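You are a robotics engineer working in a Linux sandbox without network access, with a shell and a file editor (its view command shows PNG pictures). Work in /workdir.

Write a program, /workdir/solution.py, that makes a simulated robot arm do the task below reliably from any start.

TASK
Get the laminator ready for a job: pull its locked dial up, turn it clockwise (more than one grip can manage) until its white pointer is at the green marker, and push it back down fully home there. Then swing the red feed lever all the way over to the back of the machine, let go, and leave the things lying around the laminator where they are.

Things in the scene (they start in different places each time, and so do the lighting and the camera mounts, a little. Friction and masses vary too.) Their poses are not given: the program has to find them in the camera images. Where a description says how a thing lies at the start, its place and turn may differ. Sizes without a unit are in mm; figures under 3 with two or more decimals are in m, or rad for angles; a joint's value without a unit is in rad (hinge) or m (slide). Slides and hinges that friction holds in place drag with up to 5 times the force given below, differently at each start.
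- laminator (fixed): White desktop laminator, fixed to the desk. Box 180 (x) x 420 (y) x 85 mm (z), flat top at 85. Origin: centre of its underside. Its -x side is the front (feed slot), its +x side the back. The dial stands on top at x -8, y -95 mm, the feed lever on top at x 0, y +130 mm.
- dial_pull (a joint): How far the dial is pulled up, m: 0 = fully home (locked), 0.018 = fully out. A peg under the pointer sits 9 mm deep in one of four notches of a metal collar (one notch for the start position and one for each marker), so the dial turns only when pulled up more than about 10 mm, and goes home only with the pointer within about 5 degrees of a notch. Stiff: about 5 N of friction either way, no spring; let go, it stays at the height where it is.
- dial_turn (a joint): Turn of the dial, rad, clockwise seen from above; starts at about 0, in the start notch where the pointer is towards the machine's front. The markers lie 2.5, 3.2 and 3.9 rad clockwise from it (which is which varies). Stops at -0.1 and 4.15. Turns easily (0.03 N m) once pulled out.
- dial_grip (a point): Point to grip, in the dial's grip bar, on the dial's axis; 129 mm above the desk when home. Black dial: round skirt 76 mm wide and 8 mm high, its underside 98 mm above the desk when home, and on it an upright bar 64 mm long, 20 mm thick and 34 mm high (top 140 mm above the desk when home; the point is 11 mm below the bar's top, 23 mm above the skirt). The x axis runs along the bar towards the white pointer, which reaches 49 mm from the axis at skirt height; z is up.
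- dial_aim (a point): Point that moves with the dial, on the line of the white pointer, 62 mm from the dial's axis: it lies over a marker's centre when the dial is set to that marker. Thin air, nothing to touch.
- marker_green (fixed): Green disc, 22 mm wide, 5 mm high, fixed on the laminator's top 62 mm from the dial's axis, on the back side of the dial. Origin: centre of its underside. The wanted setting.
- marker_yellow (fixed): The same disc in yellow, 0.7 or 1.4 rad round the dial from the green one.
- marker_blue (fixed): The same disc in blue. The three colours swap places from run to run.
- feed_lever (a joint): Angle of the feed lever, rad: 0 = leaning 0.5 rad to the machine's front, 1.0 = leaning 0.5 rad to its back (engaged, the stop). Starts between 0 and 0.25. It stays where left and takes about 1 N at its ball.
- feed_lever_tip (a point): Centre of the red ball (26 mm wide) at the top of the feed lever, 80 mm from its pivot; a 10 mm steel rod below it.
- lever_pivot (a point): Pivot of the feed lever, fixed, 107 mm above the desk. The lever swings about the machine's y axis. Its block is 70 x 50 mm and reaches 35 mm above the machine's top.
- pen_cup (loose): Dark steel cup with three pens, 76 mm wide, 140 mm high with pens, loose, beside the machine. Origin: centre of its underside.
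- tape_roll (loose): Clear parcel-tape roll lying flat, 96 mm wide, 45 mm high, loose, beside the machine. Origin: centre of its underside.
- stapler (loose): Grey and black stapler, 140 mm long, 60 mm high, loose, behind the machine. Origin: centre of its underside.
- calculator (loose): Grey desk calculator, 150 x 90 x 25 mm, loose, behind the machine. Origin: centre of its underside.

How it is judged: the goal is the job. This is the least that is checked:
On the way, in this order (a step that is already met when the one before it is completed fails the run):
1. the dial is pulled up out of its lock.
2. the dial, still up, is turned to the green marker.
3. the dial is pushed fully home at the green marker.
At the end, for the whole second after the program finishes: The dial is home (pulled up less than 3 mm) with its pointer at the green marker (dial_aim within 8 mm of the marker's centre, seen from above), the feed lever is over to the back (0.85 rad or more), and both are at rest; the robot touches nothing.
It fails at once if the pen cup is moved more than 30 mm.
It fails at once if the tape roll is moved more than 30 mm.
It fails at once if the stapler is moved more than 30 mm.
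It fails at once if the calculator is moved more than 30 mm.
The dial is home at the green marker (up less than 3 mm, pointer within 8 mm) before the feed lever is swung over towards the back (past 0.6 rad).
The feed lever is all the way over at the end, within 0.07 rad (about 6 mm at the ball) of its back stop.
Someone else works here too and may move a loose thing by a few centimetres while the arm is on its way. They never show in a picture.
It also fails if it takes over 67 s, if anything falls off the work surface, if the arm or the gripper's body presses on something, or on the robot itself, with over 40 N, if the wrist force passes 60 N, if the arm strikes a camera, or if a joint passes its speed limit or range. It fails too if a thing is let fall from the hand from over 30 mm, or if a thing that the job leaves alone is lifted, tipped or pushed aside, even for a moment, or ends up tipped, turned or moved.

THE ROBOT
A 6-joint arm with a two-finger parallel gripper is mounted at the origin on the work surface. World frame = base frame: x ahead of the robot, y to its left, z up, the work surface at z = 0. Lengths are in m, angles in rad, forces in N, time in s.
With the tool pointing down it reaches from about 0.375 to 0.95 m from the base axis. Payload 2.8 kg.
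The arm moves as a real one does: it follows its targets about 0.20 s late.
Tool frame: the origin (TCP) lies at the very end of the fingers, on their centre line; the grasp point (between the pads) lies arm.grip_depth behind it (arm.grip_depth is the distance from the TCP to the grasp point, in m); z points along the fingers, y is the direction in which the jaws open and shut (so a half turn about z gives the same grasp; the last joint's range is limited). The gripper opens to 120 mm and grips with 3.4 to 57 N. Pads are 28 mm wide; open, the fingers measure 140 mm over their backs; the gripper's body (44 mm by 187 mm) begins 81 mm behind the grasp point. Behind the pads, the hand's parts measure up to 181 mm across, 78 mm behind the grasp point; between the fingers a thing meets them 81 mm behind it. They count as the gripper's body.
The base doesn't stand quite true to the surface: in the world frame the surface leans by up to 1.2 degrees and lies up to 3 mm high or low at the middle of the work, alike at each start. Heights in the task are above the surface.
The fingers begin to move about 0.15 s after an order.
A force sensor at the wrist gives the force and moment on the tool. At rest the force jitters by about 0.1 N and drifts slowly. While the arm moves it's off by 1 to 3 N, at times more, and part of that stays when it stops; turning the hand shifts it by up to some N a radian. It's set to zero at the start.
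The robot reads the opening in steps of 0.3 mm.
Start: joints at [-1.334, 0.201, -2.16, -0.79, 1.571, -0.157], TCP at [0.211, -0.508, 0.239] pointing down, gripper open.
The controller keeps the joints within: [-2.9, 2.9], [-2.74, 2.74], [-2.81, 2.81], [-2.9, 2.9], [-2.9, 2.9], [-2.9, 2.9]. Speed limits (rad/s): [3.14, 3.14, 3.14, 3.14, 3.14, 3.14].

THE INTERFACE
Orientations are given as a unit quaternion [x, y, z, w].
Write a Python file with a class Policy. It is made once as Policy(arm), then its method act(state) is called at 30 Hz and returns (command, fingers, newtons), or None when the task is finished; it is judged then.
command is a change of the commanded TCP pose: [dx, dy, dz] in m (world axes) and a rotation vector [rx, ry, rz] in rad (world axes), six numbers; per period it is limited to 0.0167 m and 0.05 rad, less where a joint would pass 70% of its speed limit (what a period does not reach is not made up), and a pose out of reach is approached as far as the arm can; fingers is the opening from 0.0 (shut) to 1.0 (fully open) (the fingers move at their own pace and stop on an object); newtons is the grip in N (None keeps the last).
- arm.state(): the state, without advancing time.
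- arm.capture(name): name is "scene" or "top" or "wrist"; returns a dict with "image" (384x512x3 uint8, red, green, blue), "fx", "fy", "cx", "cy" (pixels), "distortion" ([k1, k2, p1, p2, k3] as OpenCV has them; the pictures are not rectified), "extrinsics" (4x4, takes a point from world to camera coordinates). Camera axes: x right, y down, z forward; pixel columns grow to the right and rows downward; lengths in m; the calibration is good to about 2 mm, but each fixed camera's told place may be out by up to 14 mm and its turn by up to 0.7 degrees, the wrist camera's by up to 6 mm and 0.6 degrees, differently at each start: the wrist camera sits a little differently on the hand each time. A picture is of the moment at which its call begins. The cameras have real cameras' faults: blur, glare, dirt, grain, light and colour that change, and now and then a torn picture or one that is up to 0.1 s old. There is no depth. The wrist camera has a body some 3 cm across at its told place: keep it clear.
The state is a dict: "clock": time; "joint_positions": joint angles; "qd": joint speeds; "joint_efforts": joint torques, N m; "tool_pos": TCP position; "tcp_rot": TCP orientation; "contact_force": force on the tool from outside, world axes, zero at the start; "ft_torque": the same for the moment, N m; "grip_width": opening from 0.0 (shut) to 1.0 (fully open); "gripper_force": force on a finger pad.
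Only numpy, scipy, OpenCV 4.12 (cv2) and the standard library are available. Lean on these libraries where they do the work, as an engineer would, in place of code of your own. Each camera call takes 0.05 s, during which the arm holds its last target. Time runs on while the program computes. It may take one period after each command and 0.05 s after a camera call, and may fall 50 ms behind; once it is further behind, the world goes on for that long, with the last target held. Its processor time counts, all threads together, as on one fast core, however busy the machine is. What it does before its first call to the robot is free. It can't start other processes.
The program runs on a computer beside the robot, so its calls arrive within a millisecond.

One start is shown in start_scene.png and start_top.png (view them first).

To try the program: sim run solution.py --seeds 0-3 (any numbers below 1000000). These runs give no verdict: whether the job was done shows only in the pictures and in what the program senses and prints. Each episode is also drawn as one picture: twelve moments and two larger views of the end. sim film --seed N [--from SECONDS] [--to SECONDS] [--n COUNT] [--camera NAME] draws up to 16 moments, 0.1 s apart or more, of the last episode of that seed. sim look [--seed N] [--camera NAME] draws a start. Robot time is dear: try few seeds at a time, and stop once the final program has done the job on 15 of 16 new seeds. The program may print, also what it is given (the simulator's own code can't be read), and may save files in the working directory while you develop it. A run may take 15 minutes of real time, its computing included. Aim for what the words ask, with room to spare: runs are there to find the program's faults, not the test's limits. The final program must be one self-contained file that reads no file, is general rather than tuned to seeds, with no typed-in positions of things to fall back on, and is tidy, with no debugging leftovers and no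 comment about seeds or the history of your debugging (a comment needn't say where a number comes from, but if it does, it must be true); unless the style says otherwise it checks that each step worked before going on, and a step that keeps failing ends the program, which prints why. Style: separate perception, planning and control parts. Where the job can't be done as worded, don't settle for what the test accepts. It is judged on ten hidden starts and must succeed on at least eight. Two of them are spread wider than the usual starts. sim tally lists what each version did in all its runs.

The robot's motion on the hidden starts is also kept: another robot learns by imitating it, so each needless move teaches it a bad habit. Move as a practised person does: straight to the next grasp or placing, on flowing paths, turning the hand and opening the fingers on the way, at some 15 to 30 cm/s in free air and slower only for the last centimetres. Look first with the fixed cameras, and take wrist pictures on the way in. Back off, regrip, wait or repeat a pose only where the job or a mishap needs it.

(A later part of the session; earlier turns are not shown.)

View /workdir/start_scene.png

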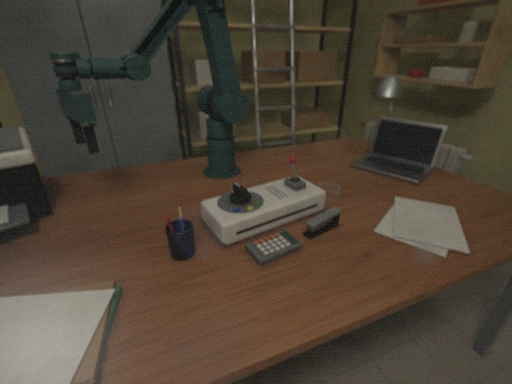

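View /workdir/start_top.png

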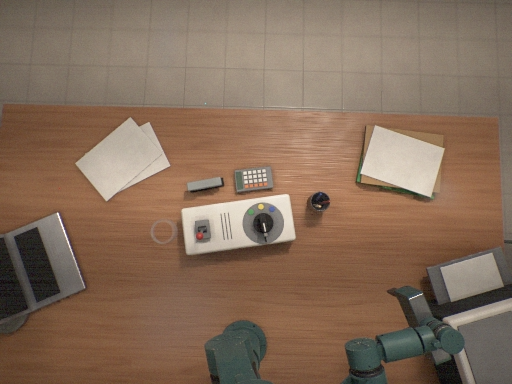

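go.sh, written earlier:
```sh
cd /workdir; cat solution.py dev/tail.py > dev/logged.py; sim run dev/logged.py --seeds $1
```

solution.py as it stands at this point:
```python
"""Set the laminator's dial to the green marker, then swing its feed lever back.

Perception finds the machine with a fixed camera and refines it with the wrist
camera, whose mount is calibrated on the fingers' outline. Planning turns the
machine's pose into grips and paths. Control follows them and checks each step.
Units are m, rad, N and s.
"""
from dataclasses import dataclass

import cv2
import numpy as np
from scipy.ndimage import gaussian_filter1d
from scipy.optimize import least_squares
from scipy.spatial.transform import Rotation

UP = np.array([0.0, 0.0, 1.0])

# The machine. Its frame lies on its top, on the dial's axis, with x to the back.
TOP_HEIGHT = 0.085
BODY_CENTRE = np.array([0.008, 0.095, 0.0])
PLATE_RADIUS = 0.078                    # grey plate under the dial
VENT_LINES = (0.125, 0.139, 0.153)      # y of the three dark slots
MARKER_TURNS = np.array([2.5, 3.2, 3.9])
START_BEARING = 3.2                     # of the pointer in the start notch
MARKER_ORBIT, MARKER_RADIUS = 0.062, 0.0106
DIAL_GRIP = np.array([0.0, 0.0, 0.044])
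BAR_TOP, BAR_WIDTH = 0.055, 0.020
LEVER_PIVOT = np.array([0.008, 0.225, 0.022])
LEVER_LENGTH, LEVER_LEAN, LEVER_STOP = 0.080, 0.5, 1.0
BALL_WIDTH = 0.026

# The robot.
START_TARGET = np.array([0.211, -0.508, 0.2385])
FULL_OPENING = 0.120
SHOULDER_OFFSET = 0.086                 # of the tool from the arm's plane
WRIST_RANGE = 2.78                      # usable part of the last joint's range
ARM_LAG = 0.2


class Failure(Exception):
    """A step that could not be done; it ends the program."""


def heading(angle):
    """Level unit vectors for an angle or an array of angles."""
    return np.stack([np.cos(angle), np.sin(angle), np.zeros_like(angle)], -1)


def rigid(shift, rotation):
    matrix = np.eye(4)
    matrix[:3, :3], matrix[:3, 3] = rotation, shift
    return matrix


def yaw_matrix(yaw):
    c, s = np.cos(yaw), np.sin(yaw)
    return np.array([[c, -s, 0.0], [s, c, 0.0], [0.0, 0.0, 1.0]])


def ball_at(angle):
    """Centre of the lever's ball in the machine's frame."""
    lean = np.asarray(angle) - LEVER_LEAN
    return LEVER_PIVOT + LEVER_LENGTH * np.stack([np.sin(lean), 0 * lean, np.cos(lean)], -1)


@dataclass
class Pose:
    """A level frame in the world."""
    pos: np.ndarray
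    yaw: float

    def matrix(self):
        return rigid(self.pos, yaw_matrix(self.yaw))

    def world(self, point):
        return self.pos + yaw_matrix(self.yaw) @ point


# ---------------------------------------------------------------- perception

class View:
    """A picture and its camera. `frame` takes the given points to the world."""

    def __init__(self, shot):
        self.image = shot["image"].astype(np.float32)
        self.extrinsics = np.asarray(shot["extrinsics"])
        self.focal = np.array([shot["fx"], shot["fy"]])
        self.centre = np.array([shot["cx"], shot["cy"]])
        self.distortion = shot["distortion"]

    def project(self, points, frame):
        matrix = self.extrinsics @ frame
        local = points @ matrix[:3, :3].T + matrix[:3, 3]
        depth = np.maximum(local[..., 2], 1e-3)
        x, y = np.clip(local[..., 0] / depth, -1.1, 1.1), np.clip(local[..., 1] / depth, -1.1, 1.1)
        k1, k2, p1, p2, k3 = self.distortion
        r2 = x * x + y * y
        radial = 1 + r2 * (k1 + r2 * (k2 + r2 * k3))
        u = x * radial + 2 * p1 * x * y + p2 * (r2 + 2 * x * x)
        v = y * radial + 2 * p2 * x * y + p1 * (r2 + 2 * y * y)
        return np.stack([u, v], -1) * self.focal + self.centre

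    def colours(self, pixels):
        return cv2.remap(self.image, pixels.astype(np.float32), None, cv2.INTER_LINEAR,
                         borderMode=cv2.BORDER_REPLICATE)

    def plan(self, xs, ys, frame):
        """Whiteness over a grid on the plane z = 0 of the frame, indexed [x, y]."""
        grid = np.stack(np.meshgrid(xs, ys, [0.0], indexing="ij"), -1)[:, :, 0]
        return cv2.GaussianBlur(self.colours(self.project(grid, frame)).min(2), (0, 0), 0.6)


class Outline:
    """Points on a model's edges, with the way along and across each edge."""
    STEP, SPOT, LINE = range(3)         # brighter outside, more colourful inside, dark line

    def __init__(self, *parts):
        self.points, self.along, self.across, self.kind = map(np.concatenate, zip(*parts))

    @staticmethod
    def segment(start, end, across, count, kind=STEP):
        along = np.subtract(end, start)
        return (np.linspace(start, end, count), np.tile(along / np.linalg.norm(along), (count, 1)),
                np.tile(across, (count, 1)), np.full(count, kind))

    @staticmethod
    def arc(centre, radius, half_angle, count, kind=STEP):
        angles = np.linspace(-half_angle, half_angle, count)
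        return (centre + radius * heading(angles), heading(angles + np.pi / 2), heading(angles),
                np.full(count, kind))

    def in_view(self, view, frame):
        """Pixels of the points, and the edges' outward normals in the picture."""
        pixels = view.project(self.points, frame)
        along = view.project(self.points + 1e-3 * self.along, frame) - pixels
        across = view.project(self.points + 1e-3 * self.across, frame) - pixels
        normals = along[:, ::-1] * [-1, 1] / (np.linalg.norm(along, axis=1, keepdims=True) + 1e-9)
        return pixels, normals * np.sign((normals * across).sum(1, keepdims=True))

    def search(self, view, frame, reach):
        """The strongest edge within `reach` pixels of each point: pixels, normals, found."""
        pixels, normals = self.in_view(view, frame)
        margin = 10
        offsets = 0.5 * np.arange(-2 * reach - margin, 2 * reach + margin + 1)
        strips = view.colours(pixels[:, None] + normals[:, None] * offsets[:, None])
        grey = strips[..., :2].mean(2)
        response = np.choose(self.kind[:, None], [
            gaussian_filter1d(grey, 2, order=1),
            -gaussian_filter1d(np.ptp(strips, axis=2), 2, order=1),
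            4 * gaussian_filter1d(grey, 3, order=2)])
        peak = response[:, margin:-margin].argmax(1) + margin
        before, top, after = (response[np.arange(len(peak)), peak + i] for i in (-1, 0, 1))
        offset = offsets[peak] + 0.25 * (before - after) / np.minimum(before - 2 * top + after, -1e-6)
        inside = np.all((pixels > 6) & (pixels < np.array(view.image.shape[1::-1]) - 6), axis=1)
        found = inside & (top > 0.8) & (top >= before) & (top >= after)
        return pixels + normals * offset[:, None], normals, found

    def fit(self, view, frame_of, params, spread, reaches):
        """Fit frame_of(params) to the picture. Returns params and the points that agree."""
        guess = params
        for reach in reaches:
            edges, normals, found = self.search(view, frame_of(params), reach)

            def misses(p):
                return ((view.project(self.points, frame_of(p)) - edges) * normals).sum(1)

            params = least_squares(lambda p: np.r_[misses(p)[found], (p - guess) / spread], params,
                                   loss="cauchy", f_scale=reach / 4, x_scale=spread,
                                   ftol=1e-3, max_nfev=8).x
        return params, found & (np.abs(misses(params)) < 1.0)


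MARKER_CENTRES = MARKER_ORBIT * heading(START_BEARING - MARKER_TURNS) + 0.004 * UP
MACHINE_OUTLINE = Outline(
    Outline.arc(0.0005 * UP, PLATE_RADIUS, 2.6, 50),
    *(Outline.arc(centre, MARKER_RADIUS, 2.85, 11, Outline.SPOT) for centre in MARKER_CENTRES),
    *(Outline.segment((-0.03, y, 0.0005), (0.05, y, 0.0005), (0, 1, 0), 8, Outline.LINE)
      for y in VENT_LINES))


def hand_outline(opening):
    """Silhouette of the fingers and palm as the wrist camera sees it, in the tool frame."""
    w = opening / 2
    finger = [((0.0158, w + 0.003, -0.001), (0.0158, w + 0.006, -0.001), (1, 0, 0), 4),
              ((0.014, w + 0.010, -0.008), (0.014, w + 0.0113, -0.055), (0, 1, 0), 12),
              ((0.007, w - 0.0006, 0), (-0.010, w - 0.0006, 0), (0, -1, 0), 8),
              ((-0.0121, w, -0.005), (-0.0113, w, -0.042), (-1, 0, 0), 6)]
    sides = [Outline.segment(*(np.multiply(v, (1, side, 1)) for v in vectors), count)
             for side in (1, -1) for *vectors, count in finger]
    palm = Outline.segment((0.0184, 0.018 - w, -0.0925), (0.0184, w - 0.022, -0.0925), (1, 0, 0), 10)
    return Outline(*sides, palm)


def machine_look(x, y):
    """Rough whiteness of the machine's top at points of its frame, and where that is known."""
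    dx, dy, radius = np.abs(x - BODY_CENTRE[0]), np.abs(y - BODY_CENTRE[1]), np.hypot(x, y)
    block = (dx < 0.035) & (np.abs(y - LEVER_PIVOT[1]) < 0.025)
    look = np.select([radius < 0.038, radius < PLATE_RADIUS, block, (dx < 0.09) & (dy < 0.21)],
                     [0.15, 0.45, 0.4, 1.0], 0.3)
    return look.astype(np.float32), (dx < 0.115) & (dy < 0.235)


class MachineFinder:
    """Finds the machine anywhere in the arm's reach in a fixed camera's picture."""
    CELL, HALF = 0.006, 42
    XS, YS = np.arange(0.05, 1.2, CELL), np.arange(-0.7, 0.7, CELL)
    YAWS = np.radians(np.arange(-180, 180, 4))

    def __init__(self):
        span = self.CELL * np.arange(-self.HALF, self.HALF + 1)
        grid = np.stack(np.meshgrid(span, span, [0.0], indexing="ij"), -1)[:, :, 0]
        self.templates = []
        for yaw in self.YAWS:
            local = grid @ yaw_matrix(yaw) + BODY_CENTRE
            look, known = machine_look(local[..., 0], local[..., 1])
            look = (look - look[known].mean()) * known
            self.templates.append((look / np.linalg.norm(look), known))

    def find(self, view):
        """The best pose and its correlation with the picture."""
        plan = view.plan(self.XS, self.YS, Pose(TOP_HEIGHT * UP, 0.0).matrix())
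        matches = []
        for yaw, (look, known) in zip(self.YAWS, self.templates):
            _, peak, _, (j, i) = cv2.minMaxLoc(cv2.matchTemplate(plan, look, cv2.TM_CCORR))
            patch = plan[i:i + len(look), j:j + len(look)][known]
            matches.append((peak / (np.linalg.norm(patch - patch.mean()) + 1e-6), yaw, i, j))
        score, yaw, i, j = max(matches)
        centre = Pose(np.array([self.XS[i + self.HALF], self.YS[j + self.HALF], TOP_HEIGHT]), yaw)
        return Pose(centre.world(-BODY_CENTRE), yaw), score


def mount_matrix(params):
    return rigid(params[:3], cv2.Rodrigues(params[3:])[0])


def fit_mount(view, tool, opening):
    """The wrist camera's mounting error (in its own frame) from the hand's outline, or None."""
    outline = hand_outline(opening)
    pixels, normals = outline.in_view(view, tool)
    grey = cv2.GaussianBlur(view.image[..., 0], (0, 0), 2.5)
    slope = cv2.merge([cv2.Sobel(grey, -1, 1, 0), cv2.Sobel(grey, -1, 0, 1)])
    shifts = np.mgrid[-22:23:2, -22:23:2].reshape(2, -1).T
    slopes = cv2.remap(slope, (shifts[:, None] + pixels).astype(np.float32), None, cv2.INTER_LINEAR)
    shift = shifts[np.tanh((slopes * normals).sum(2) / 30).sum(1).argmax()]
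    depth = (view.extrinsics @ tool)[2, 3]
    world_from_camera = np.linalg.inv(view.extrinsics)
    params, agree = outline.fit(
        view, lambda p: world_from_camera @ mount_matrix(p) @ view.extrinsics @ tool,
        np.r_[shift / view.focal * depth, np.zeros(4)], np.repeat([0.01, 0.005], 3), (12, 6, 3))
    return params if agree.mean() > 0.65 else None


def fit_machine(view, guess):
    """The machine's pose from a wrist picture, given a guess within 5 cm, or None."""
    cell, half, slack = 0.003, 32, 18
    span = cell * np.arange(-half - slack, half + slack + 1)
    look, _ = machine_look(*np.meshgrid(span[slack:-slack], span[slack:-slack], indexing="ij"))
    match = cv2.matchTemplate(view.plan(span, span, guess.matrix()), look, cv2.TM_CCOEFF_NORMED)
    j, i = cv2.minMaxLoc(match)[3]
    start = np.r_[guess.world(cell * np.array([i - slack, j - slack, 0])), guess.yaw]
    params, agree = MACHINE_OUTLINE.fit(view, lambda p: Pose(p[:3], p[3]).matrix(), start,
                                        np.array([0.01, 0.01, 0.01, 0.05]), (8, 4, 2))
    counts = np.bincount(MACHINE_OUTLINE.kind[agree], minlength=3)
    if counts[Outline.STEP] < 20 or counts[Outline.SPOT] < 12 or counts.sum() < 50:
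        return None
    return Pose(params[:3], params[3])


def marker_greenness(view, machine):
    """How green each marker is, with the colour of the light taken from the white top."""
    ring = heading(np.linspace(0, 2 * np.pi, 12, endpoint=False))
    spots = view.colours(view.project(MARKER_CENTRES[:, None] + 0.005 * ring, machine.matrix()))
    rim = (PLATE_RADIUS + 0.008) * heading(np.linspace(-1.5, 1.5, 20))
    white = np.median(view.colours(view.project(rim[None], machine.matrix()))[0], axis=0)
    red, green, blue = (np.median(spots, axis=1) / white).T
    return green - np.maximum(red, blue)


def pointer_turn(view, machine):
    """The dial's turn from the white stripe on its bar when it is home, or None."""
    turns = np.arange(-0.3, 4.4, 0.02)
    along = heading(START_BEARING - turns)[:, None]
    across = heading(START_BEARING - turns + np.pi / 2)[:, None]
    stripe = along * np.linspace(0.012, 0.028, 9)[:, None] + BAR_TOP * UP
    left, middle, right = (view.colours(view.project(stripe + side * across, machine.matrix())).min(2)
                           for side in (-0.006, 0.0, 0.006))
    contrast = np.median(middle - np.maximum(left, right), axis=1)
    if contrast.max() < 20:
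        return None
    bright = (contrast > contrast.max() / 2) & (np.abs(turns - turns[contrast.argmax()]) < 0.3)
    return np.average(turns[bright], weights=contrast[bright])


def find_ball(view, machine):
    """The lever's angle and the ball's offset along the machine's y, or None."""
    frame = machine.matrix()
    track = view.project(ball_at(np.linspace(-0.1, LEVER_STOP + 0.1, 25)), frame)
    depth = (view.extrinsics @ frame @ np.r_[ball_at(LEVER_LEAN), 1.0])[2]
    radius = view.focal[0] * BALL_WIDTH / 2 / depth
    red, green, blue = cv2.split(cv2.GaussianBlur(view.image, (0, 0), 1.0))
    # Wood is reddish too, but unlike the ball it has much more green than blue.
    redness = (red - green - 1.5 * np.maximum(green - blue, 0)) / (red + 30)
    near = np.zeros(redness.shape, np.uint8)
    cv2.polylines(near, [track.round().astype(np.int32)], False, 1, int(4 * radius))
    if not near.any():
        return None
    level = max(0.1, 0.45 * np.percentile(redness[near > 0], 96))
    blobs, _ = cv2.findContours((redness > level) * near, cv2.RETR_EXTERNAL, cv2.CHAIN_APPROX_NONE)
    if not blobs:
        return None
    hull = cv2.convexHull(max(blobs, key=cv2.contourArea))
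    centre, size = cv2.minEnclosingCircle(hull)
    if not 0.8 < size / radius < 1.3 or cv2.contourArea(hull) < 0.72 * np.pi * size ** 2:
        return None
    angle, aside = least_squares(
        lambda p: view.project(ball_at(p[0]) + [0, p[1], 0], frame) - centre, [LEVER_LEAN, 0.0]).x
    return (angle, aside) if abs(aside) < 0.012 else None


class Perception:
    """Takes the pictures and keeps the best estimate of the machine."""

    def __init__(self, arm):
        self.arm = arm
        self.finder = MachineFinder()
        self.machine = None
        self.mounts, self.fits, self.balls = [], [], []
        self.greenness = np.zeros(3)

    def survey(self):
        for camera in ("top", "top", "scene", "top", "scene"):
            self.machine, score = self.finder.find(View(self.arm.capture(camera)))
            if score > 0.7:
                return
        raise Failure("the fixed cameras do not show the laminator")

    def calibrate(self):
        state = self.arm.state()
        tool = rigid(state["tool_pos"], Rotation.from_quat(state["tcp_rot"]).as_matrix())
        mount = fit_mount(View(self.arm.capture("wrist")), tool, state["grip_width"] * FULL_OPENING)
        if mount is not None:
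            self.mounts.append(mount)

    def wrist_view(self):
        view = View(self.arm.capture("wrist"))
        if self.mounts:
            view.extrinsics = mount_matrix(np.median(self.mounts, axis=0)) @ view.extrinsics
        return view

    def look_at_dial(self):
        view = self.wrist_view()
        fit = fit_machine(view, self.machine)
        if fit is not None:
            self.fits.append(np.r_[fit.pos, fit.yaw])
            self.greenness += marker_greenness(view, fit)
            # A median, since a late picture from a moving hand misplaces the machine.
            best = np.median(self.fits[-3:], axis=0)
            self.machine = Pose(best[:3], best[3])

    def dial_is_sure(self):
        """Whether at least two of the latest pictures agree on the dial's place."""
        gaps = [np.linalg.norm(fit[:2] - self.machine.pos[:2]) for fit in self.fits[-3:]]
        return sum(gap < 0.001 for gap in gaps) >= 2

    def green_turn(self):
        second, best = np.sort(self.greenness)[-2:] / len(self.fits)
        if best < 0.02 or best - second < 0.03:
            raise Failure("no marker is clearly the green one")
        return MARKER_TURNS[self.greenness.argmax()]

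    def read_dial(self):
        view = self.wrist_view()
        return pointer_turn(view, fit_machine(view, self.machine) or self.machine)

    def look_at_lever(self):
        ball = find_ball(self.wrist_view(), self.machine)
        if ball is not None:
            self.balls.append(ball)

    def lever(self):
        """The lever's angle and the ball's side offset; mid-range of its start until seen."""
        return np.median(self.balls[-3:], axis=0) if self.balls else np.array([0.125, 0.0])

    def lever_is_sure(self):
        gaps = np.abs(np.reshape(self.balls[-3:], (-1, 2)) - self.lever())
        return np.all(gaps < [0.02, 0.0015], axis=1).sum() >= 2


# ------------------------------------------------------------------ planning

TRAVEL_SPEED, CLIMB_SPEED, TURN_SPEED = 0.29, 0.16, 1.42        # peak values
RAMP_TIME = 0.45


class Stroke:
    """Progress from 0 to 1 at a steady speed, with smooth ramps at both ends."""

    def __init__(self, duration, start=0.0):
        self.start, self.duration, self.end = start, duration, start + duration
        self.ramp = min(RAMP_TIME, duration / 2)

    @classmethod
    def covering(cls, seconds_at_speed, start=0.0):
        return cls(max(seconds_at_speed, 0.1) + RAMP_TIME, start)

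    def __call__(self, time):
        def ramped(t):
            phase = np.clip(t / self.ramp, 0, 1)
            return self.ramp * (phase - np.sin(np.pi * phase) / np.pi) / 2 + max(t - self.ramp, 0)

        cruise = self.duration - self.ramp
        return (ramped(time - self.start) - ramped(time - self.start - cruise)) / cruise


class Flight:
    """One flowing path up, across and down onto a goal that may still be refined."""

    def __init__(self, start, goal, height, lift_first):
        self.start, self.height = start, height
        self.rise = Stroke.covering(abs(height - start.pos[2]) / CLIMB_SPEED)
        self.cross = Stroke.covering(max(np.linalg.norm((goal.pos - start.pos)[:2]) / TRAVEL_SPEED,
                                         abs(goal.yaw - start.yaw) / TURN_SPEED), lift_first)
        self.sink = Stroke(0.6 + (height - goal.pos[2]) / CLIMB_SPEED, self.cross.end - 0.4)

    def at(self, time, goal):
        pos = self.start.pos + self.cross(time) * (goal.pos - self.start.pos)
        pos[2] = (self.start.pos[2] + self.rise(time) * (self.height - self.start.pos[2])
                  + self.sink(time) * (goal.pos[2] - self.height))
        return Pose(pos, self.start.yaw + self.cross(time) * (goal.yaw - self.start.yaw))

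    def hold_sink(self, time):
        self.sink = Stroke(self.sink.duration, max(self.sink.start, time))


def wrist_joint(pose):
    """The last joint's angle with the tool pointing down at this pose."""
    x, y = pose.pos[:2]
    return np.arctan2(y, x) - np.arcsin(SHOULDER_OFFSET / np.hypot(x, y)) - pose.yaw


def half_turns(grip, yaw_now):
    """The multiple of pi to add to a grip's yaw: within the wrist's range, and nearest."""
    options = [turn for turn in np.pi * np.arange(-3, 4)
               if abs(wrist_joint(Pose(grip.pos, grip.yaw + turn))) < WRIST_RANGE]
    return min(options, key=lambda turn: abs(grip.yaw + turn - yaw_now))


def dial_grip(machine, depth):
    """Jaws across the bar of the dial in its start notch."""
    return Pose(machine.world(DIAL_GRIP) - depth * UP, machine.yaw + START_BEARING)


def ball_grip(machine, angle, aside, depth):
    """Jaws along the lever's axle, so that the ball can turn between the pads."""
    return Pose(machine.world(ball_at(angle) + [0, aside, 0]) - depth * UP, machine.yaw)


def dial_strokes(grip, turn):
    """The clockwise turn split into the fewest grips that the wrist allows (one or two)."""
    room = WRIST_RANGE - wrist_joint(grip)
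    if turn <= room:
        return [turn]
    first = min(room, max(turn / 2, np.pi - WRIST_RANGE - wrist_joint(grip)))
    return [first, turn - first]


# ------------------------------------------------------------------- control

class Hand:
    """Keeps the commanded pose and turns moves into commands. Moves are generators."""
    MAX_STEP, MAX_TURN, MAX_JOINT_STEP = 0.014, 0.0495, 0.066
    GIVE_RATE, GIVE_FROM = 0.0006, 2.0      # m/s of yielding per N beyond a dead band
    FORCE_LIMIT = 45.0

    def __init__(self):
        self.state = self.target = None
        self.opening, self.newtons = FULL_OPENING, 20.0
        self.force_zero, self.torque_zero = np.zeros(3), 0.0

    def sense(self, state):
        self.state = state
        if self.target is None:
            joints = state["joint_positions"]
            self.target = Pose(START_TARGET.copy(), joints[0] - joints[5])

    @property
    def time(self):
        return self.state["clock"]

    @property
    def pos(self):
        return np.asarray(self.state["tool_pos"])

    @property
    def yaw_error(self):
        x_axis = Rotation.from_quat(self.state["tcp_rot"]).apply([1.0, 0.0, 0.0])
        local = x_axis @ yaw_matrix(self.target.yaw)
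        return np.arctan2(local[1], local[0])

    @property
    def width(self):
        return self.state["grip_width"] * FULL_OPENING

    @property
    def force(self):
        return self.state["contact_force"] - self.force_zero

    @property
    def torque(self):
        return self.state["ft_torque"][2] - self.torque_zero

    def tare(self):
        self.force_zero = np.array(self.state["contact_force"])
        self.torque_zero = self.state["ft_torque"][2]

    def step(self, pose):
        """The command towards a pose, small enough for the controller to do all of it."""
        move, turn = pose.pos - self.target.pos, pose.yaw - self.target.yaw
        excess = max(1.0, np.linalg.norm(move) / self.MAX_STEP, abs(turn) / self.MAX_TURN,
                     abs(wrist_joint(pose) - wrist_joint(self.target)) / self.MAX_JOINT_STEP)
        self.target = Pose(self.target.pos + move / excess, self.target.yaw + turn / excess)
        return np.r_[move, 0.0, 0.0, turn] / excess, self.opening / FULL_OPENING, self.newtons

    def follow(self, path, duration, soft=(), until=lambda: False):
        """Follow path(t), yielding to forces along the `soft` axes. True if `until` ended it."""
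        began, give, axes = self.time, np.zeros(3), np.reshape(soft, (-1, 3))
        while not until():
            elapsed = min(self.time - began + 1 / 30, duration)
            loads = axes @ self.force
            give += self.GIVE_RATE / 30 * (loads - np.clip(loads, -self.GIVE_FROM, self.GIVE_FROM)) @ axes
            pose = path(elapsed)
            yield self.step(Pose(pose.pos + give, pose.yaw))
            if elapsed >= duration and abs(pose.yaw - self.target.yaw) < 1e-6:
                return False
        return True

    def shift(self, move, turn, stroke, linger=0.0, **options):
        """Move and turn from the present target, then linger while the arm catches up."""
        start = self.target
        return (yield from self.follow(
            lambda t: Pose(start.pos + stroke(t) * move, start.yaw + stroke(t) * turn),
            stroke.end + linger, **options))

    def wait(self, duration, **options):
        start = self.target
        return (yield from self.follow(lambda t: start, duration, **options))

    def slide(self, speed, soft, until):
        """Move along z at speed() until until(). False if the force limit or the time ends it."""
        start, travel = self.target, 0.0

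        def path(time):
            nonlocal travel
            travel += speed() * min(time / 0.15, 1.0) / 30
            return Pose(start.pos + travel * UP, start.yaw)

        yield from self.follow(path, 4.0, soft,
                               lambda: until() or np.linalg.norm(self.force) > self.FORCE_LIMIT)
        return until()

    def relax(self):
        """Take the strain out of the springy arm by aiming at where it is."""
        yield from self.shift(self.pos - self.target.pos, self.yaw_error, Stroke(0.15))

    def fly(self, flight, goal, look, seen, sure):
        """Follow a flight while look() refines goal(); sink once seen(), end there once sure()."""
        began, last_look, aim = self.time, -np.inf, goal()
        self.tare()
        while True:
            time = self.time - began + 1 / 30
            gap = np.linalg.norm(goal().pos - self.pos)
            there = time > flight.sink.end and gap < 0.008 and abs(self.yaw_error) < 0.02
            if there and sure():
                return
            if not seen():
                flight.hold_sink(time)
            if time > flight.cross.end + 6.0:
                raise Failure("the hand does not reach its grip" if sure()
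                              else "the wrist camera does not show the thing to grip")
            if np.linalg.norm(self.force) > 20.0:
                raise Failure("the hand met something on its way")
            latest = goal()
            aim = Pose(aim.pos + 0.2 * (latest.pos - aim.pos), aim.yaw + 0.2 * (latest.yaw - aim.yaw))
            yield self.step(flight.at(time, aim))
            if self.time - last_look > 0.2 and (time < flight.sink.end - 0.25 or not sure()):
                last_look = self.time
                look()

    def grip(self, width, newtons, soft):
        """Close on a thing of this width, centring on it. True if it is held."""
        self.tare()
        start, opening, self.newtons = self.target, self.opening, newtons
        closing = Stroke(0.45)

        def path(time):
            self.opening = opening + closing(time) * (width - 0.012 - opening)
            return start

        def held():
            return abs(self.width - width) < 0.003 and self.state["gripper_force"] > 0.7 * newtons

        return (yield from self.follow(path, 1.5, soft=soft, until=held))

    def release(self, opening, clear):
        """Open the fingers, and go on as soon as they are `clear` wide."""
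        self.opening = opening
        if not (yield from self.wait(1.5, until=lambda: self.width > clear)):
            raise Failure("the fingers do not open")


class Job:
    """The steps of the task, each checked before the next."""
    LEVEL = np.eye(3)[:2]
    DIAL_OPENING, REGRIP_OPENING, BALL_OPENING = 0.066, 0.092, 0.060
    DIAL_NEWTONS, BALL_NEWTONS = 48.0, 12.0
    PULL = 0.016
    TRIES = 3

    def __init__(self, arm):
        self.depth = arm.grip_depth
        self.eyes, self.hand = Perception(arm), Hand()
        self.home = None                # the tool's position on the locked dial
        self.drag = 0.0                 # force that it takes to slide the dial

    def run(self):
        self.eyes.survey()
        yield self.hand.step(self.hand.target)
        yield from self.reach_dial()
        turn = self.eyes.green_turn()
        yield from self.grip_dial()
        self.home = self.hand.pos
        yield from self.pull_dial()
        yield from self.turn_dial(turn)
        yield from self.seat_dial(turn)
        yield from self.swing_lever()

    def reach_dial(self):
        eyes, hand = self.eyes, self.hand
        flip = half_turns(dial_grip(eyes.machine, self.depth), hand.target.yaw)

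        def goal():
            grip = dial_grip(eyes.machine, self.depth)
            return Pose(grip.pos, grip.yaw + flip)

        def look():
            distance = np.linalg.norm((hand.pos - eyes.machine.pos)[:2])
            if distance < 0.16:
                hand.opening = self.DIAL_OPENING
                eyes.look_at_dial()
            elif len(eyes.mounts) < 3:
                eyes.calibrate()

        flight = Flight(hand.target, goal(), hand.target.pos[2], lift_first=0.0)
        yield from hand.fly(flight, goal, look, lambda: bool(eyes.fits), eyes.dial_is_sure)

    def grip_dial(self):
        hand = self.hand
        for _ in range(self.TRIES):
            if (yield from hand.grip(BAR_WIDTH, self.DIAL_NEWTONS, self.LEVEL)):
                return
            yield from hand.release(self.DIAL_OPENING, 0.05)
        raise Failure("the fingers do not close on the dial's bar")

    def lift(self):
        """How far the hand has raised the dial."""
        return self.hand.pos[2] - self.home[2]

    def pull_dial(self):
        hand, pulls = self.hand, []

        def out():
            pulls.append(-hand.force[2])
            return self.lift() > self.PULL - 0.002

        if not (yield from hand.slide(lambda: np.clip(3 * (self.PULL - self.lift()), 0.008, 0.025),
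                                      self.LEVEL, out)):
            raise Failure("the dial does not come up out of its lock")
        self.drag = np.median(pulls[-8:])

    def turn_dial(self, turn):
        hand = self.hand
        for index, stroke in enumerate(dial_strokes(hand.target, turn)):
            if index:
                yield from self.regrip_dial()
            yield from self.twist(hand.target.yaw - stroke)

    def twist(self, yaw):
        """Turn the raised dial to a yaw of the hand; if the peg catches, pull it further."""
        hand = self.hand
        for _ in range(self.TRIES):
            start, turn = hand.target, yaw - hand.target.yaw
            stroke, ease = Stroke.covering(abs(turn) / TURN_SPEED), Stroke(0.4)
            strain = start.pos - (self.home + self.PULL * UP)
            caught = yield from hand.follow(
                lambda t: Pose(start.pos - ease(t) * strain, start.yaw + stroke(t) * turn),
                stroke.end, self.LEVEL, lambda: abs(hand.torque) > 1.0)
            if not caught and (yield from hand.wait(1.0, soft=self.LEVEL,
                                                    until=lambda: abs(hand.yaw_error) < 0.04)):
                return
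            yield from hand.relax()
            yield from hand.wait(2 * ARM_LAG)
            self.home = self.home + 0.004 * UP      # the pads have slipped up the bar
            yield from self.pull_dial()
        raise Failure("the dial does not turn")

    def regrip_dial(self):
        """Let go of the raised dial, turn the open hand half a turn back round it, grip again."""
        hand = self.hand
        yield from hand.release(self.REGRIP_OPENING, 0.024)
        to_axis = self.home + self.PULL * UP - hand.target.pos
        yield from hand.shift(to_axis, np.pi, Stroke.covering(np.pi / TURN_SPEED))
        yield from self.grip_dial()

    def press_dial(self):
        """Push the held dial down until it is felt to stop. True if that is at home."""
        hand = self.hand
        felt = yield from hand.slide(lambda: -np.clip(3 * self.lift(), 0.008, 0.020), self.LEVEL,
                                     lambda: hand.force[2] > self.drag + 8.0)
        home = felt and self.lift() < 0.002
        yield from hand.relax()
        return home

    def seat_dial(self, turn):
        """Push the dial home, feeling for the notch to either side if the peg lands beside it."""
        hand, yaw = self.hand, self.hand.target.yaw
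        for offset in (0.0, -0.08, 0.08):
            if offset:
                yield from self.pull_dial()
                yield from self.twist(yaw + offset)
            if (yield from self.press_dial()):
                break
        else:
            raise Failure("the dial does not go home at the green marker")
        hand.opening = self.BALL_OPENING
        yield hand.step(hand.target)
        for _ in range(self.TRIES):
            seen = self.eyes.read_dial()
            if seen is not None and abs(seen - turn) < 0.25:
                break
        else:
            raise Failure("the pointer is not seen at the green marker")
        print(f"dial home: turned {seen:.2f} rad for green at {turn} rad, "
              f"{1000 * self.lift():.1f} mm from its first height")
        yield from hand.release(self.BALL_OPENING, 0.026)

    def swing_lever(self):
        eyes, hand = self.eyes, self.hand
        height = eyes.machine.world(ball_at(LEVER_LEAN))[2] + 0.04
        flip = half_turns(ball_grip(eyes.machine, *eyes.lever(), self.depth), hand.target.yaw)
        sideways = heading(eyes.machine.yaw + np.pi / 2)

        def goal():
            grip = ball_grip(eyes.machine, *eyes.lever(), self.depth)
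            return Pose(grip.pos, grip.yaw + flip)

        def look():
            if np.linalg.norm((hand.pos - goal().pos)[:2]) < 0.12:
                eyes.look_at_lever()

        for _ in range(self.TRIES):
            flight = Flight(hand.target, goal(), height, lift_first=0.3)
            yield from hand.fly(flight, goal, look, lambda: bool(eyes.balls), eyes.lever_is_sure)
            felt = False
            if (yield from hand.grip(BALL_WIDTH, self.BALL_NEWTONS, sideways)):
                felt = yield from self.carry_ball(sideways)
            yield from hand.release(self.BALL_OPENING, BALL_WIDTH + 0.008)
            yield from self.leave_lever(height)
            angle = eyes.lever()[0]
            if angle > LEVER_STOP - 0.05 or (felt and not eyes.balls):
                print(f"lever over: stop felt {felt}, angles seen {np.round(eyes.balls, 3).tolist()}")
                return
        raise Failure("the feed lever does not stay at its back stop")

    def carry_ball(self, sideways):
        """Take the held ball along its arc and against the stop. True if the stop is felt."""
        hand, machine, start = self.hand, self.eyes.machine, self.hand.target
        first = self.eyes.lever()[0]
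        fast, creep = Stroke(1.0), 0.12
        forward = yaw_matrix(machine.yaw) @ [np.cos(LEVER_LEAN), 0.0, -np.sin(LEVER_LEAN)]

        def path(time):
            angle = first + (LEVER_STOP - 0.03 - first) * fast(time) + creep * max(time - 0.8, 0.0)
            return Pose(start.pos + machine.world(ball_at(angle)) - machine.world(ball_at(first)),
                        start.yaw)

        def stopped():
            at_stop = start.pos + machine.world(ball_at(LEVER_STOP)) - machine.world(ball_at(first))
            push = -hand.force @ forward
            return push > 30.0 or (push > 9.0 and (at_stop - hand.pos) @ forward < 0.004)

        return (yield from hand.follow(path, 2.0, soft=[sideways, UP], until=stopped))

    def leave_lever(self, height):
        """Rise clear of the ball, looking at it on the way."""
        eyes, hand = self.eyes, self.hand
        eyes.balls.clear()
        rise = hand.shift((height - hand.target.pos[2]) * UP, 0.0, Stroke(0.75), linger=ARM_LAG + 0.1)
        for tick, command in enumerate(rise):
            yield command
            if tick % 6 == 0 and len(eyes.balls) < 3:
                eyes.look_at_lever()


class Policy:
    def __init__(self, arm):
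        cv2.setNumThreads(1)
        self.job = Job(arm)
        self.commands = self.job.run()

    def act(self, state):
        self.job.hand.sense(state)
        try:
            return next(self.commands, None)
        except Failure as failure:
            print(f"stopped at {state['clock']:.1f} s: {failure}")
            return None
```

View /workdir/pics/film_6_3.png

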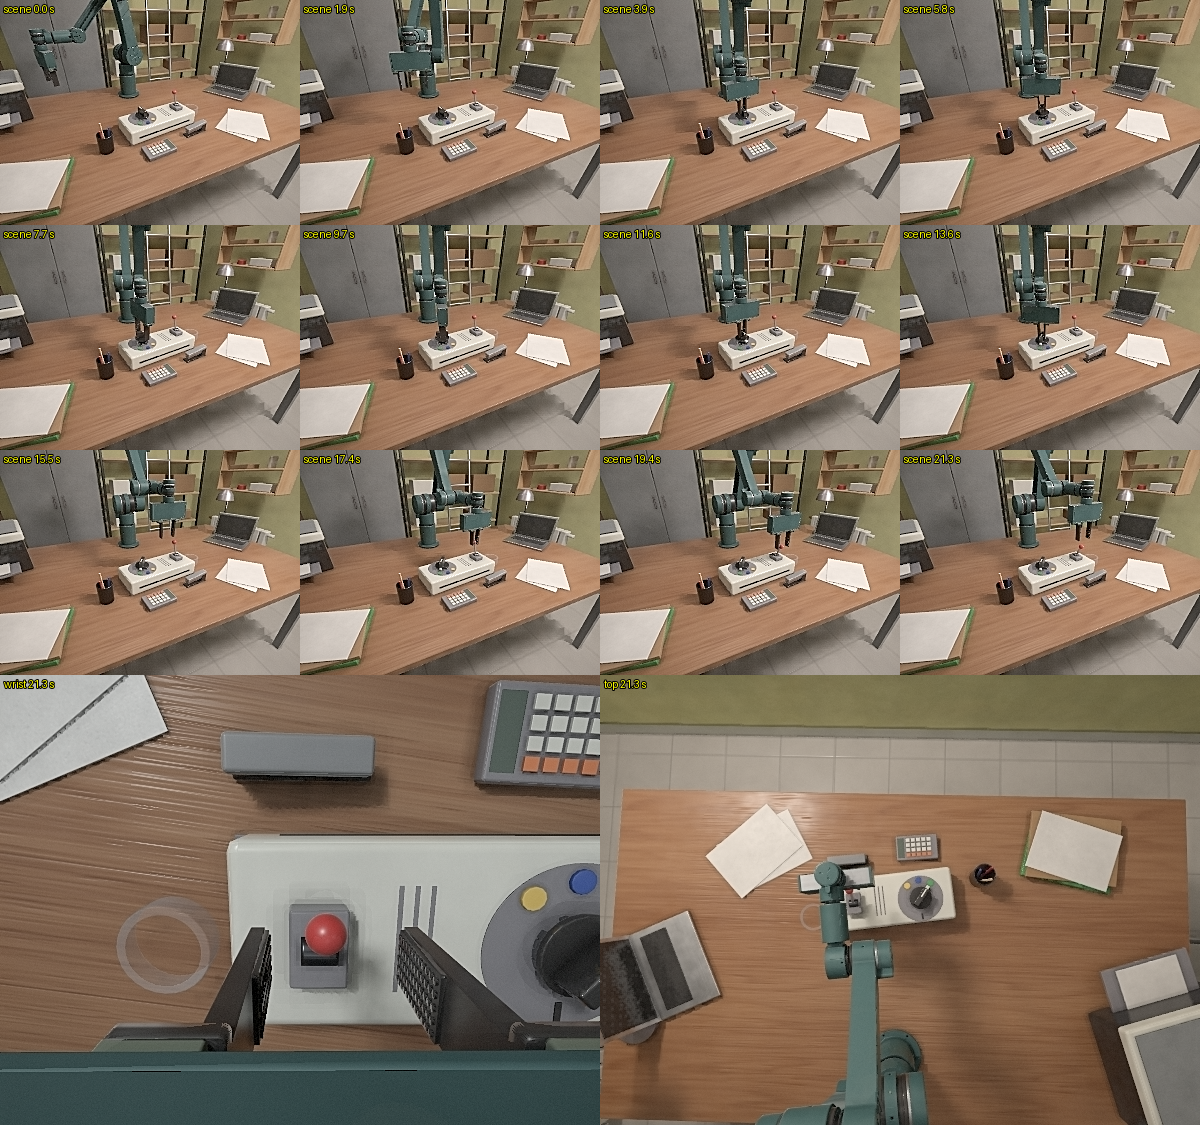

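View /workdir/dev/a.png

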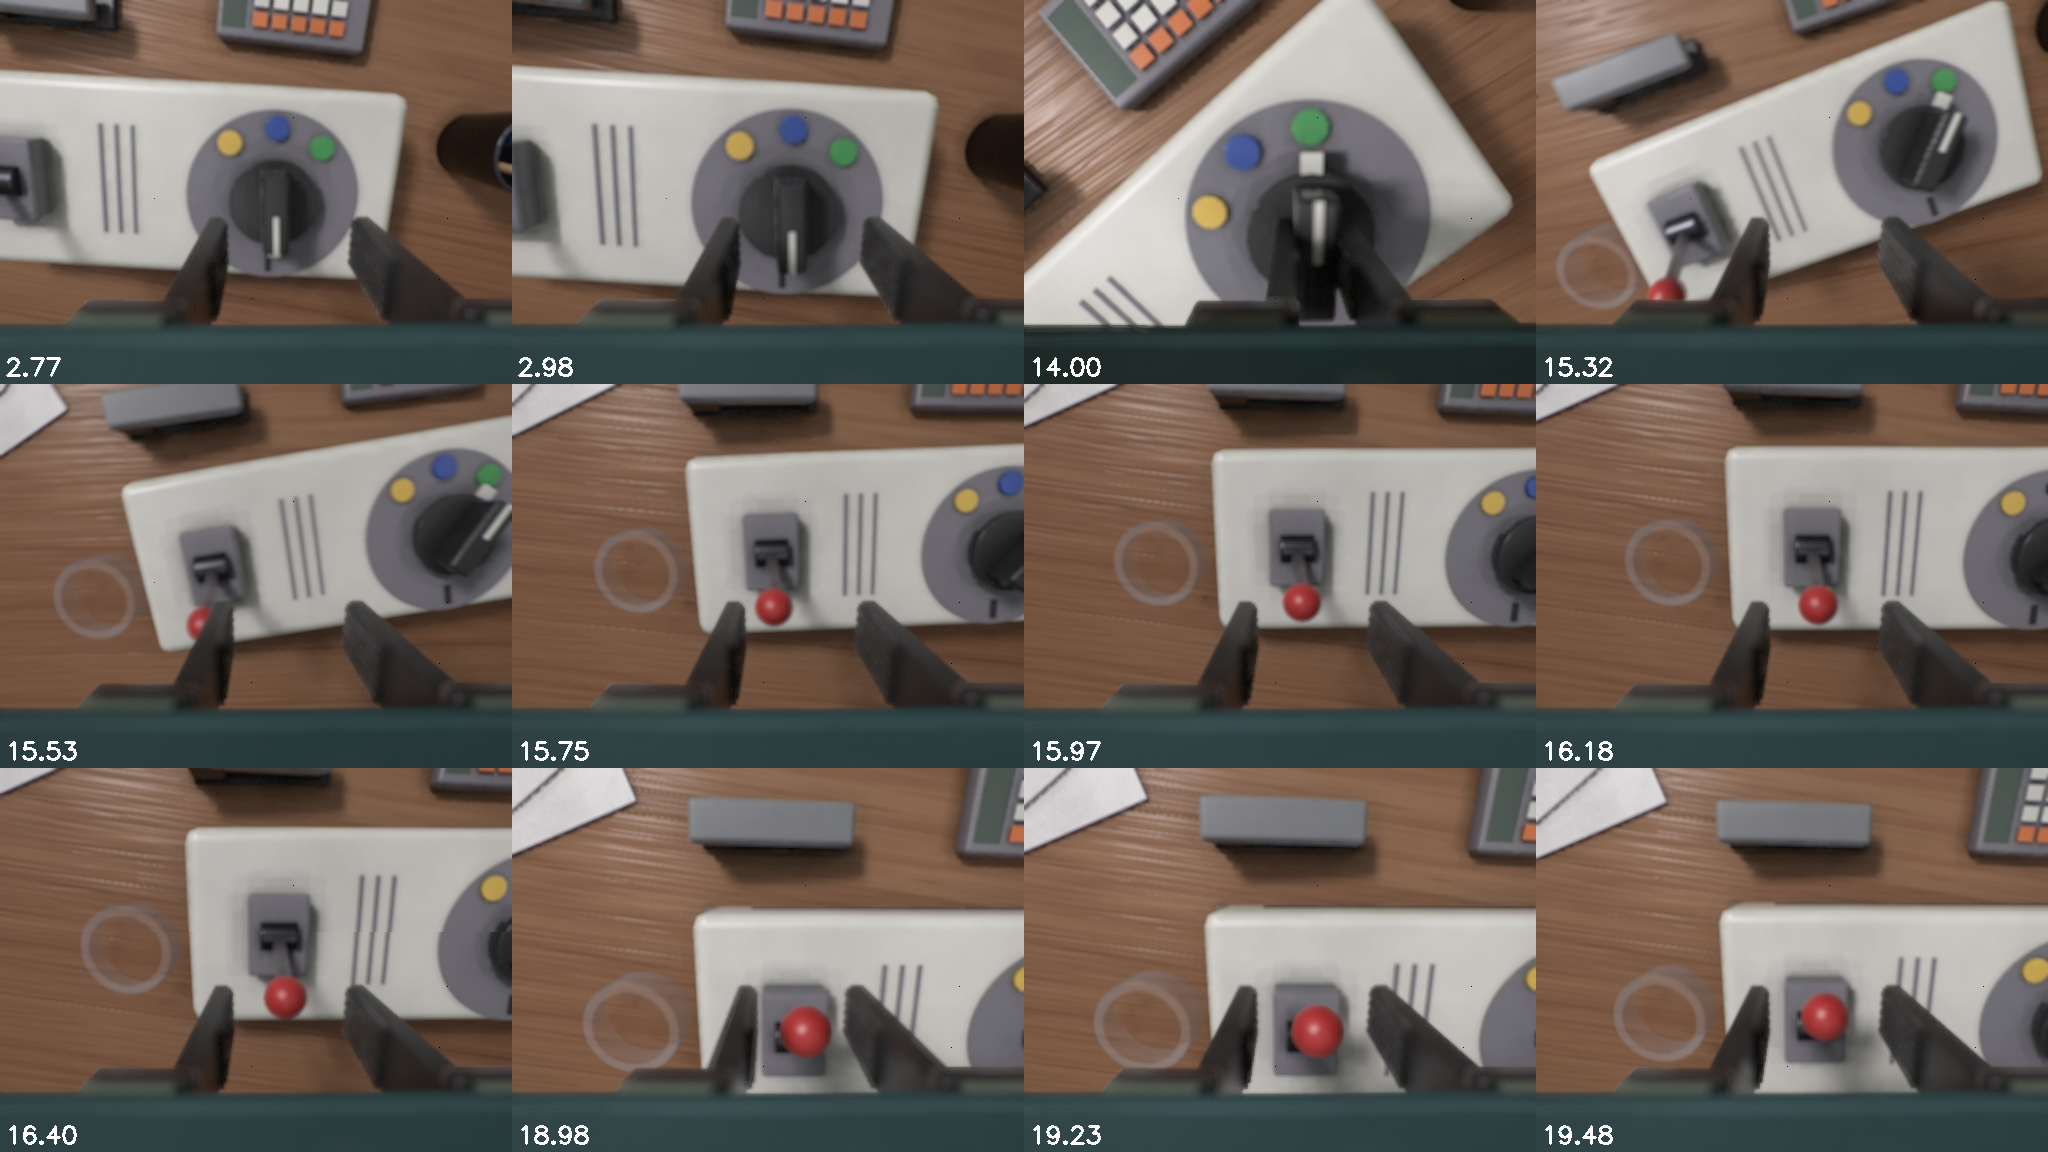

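```bash
cd /workdir; python3 - <<'E'
s=open('solution.py').read()
def rep(a,b):
    global s
    assert s.count(a)==1,a
    s=s.replace(a,b)
def between(a,b,new):
    global s
    i=s.index(a);j=s.index(b,i);s=s[:i]+new+s[j:]
rep("PULL = 0.016","PULL = 0.017")
rep("self.PULL - 0.002\n","self.PULL - 0.0015\n")
rep("48.0, 12.0","48.0, 16.0")
rep("closing = Stroke(0.45)","closing = Stroke(0.35)")
rep("def fly(self, flight, goal, look, seen, sure):","def fly(self, flight, goal, look, sure, seen=lambda: True):")
rep("lambda: bool(eyes.fits), eyes.dial_is_sure)","eyes.dial_is_sure, lambda: bool(eyes.fits))")
rep("lambda: bool(eyes.balls), eyes.lever_is_sure)","eyes.lever_is_sure)")
rep('''            if not caught and (yield from hand.wait(1.0, soft=self.LEVEL,
                                                    until=lambda: abs(hand.yaw_error) < 0.04)):
''','''            if not caught:
''')
rep('''        felt = yield from hand.slide(lambda: -np''','''        felt = yield from hand.slide(lambda: -np''')
rep("home = felt and self.lift() < 0.002","home = felt and self.lift() < NOTCH_DEPTH / 2")
rep("BAR_TOP, BAR_WIDTH = 0.055, 0.020\n","BAR_TOP, BAR_WIDTH = 0.055, 0.020\nNOTCH_DEPTH = 0.009\n")
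rep("yield from hand.release(self.REGRIP_OPENING, 0.024)","yield from hand.release(self.REGRIP_OPENING, BAR_WIDTH + 0.002)")
rep("hand.release(self.BALL_OPENING, 0.026)","hand.release(self.BALL_OPENING, BAR_WIDTH + 0.002)")
rep("BALL_WIDTH + 0.008)","BALL_WIDTH + 0.002)")
rep("(LEVER_STOP - 0.03 - first)","(LEVER_STOP - first)")
rep("push > 9.0","push > 10.0")
between("            angle = eyes.lever()[0]\n            if angle","        raise Failure(\"the feed lever does",'''            angle = eyes.lever()[0] if eyes.balls else np.nan
            if angle > LEVER_STOP - 0.04 or (felt and not angle < LEVER_STOP - 0.1):
                print(f"lever over: stop {'felt' if felt else 'not felt'}, seen at {angle:.2f} rad")
                return
''')
open('solution.py','w').write(s)
E
bash dev/go.sh 4-7
```

```text
seed 4: ran (16.4 s)
  peaks (forces smoothed over 0.04 s; joint_speed as a share of its limit): {'wrist_N': 31.68, 'joint_speed': 0.45}
  printed:
    dial home: turned 2.49 rad for green at 2.5 rad, -0.3 mm from its first height
    lever over: stop felt, seen at 0.96 rad
    log 2 mounts 3 fits 5 Pose(pos=array([ 0.5501, -0.0549,  0.0777]), yaw=np.float64(-0.29338592891900195)) [ 0.2334 -0.1004 -0.3348]
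seed 5: ran (20.9 s)
  peaks (forces smoothed over 0.04 s; joint_speed as a share of its limit): {'wrist_N': 29.5, 'joint_speed': 0.45}
  printed:
    dial home: turned 3.89 rad for green at 3.9 rad, -0.3 mm from its first height
    lever over: stop felt, seen at 0.96 rad
    log 5 mounts 3 fits 6 Pose(pos=array([ 0.6178, -0.0777,  0.0783]), yaw=np.float64(0.04095791910742676)) [-0.3697 -0.1165  0.2009]
seed 6: ran (20.4 s)
  peaks (forces smoothed over 0.04 s; joint_speed as a share of its limit): {'wrist_N': 32.38, 'joint_speed': 0.45}
  printed:
    dial home: turned 3.91 rad for green at 3.9 rad, -0.2 mm from its first height
    lever over: stop felt, seen at 0.97 rad
    log 4 mounts 3 fits 5 Pose(pos=array([ 0.5408, -0.0142,  0.0776]), yaw=np.float64(-0.10287246359692127)) [-0.3087 -0.0722  0.2135]
seed 7: ran (16.8 s)
  peaks (forces smoothed over 0.04 s; joint_speed as a share of its limit): {'wrist_N': 32.94, 'joint_speed': 0.45}
  printed:
    dial home: turned 2.49 rad for green at 2.5 rad, -0.3 mm from its first height
    lever over: stop felt, seen at 0.98 rad
    log 3 mounts 3 fits 6 Pose(pos=array([ 0.5794, -0.0919,  0.0783]), yaw=np.float64(-0.5433475665996619)) [ 0.2408 -0.0625 -0.3959]
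seed 4 drawn, picture: /workdir/pics/film_10_4.png
seed 5 drawn, picture: /workdir/pics/film_10_5.png
seed 6 drawn, picture: /workdir/pics/film_10_6.png
seed 7 drawn, picture: /workdir/pics/film_10_7.png
4 run
```

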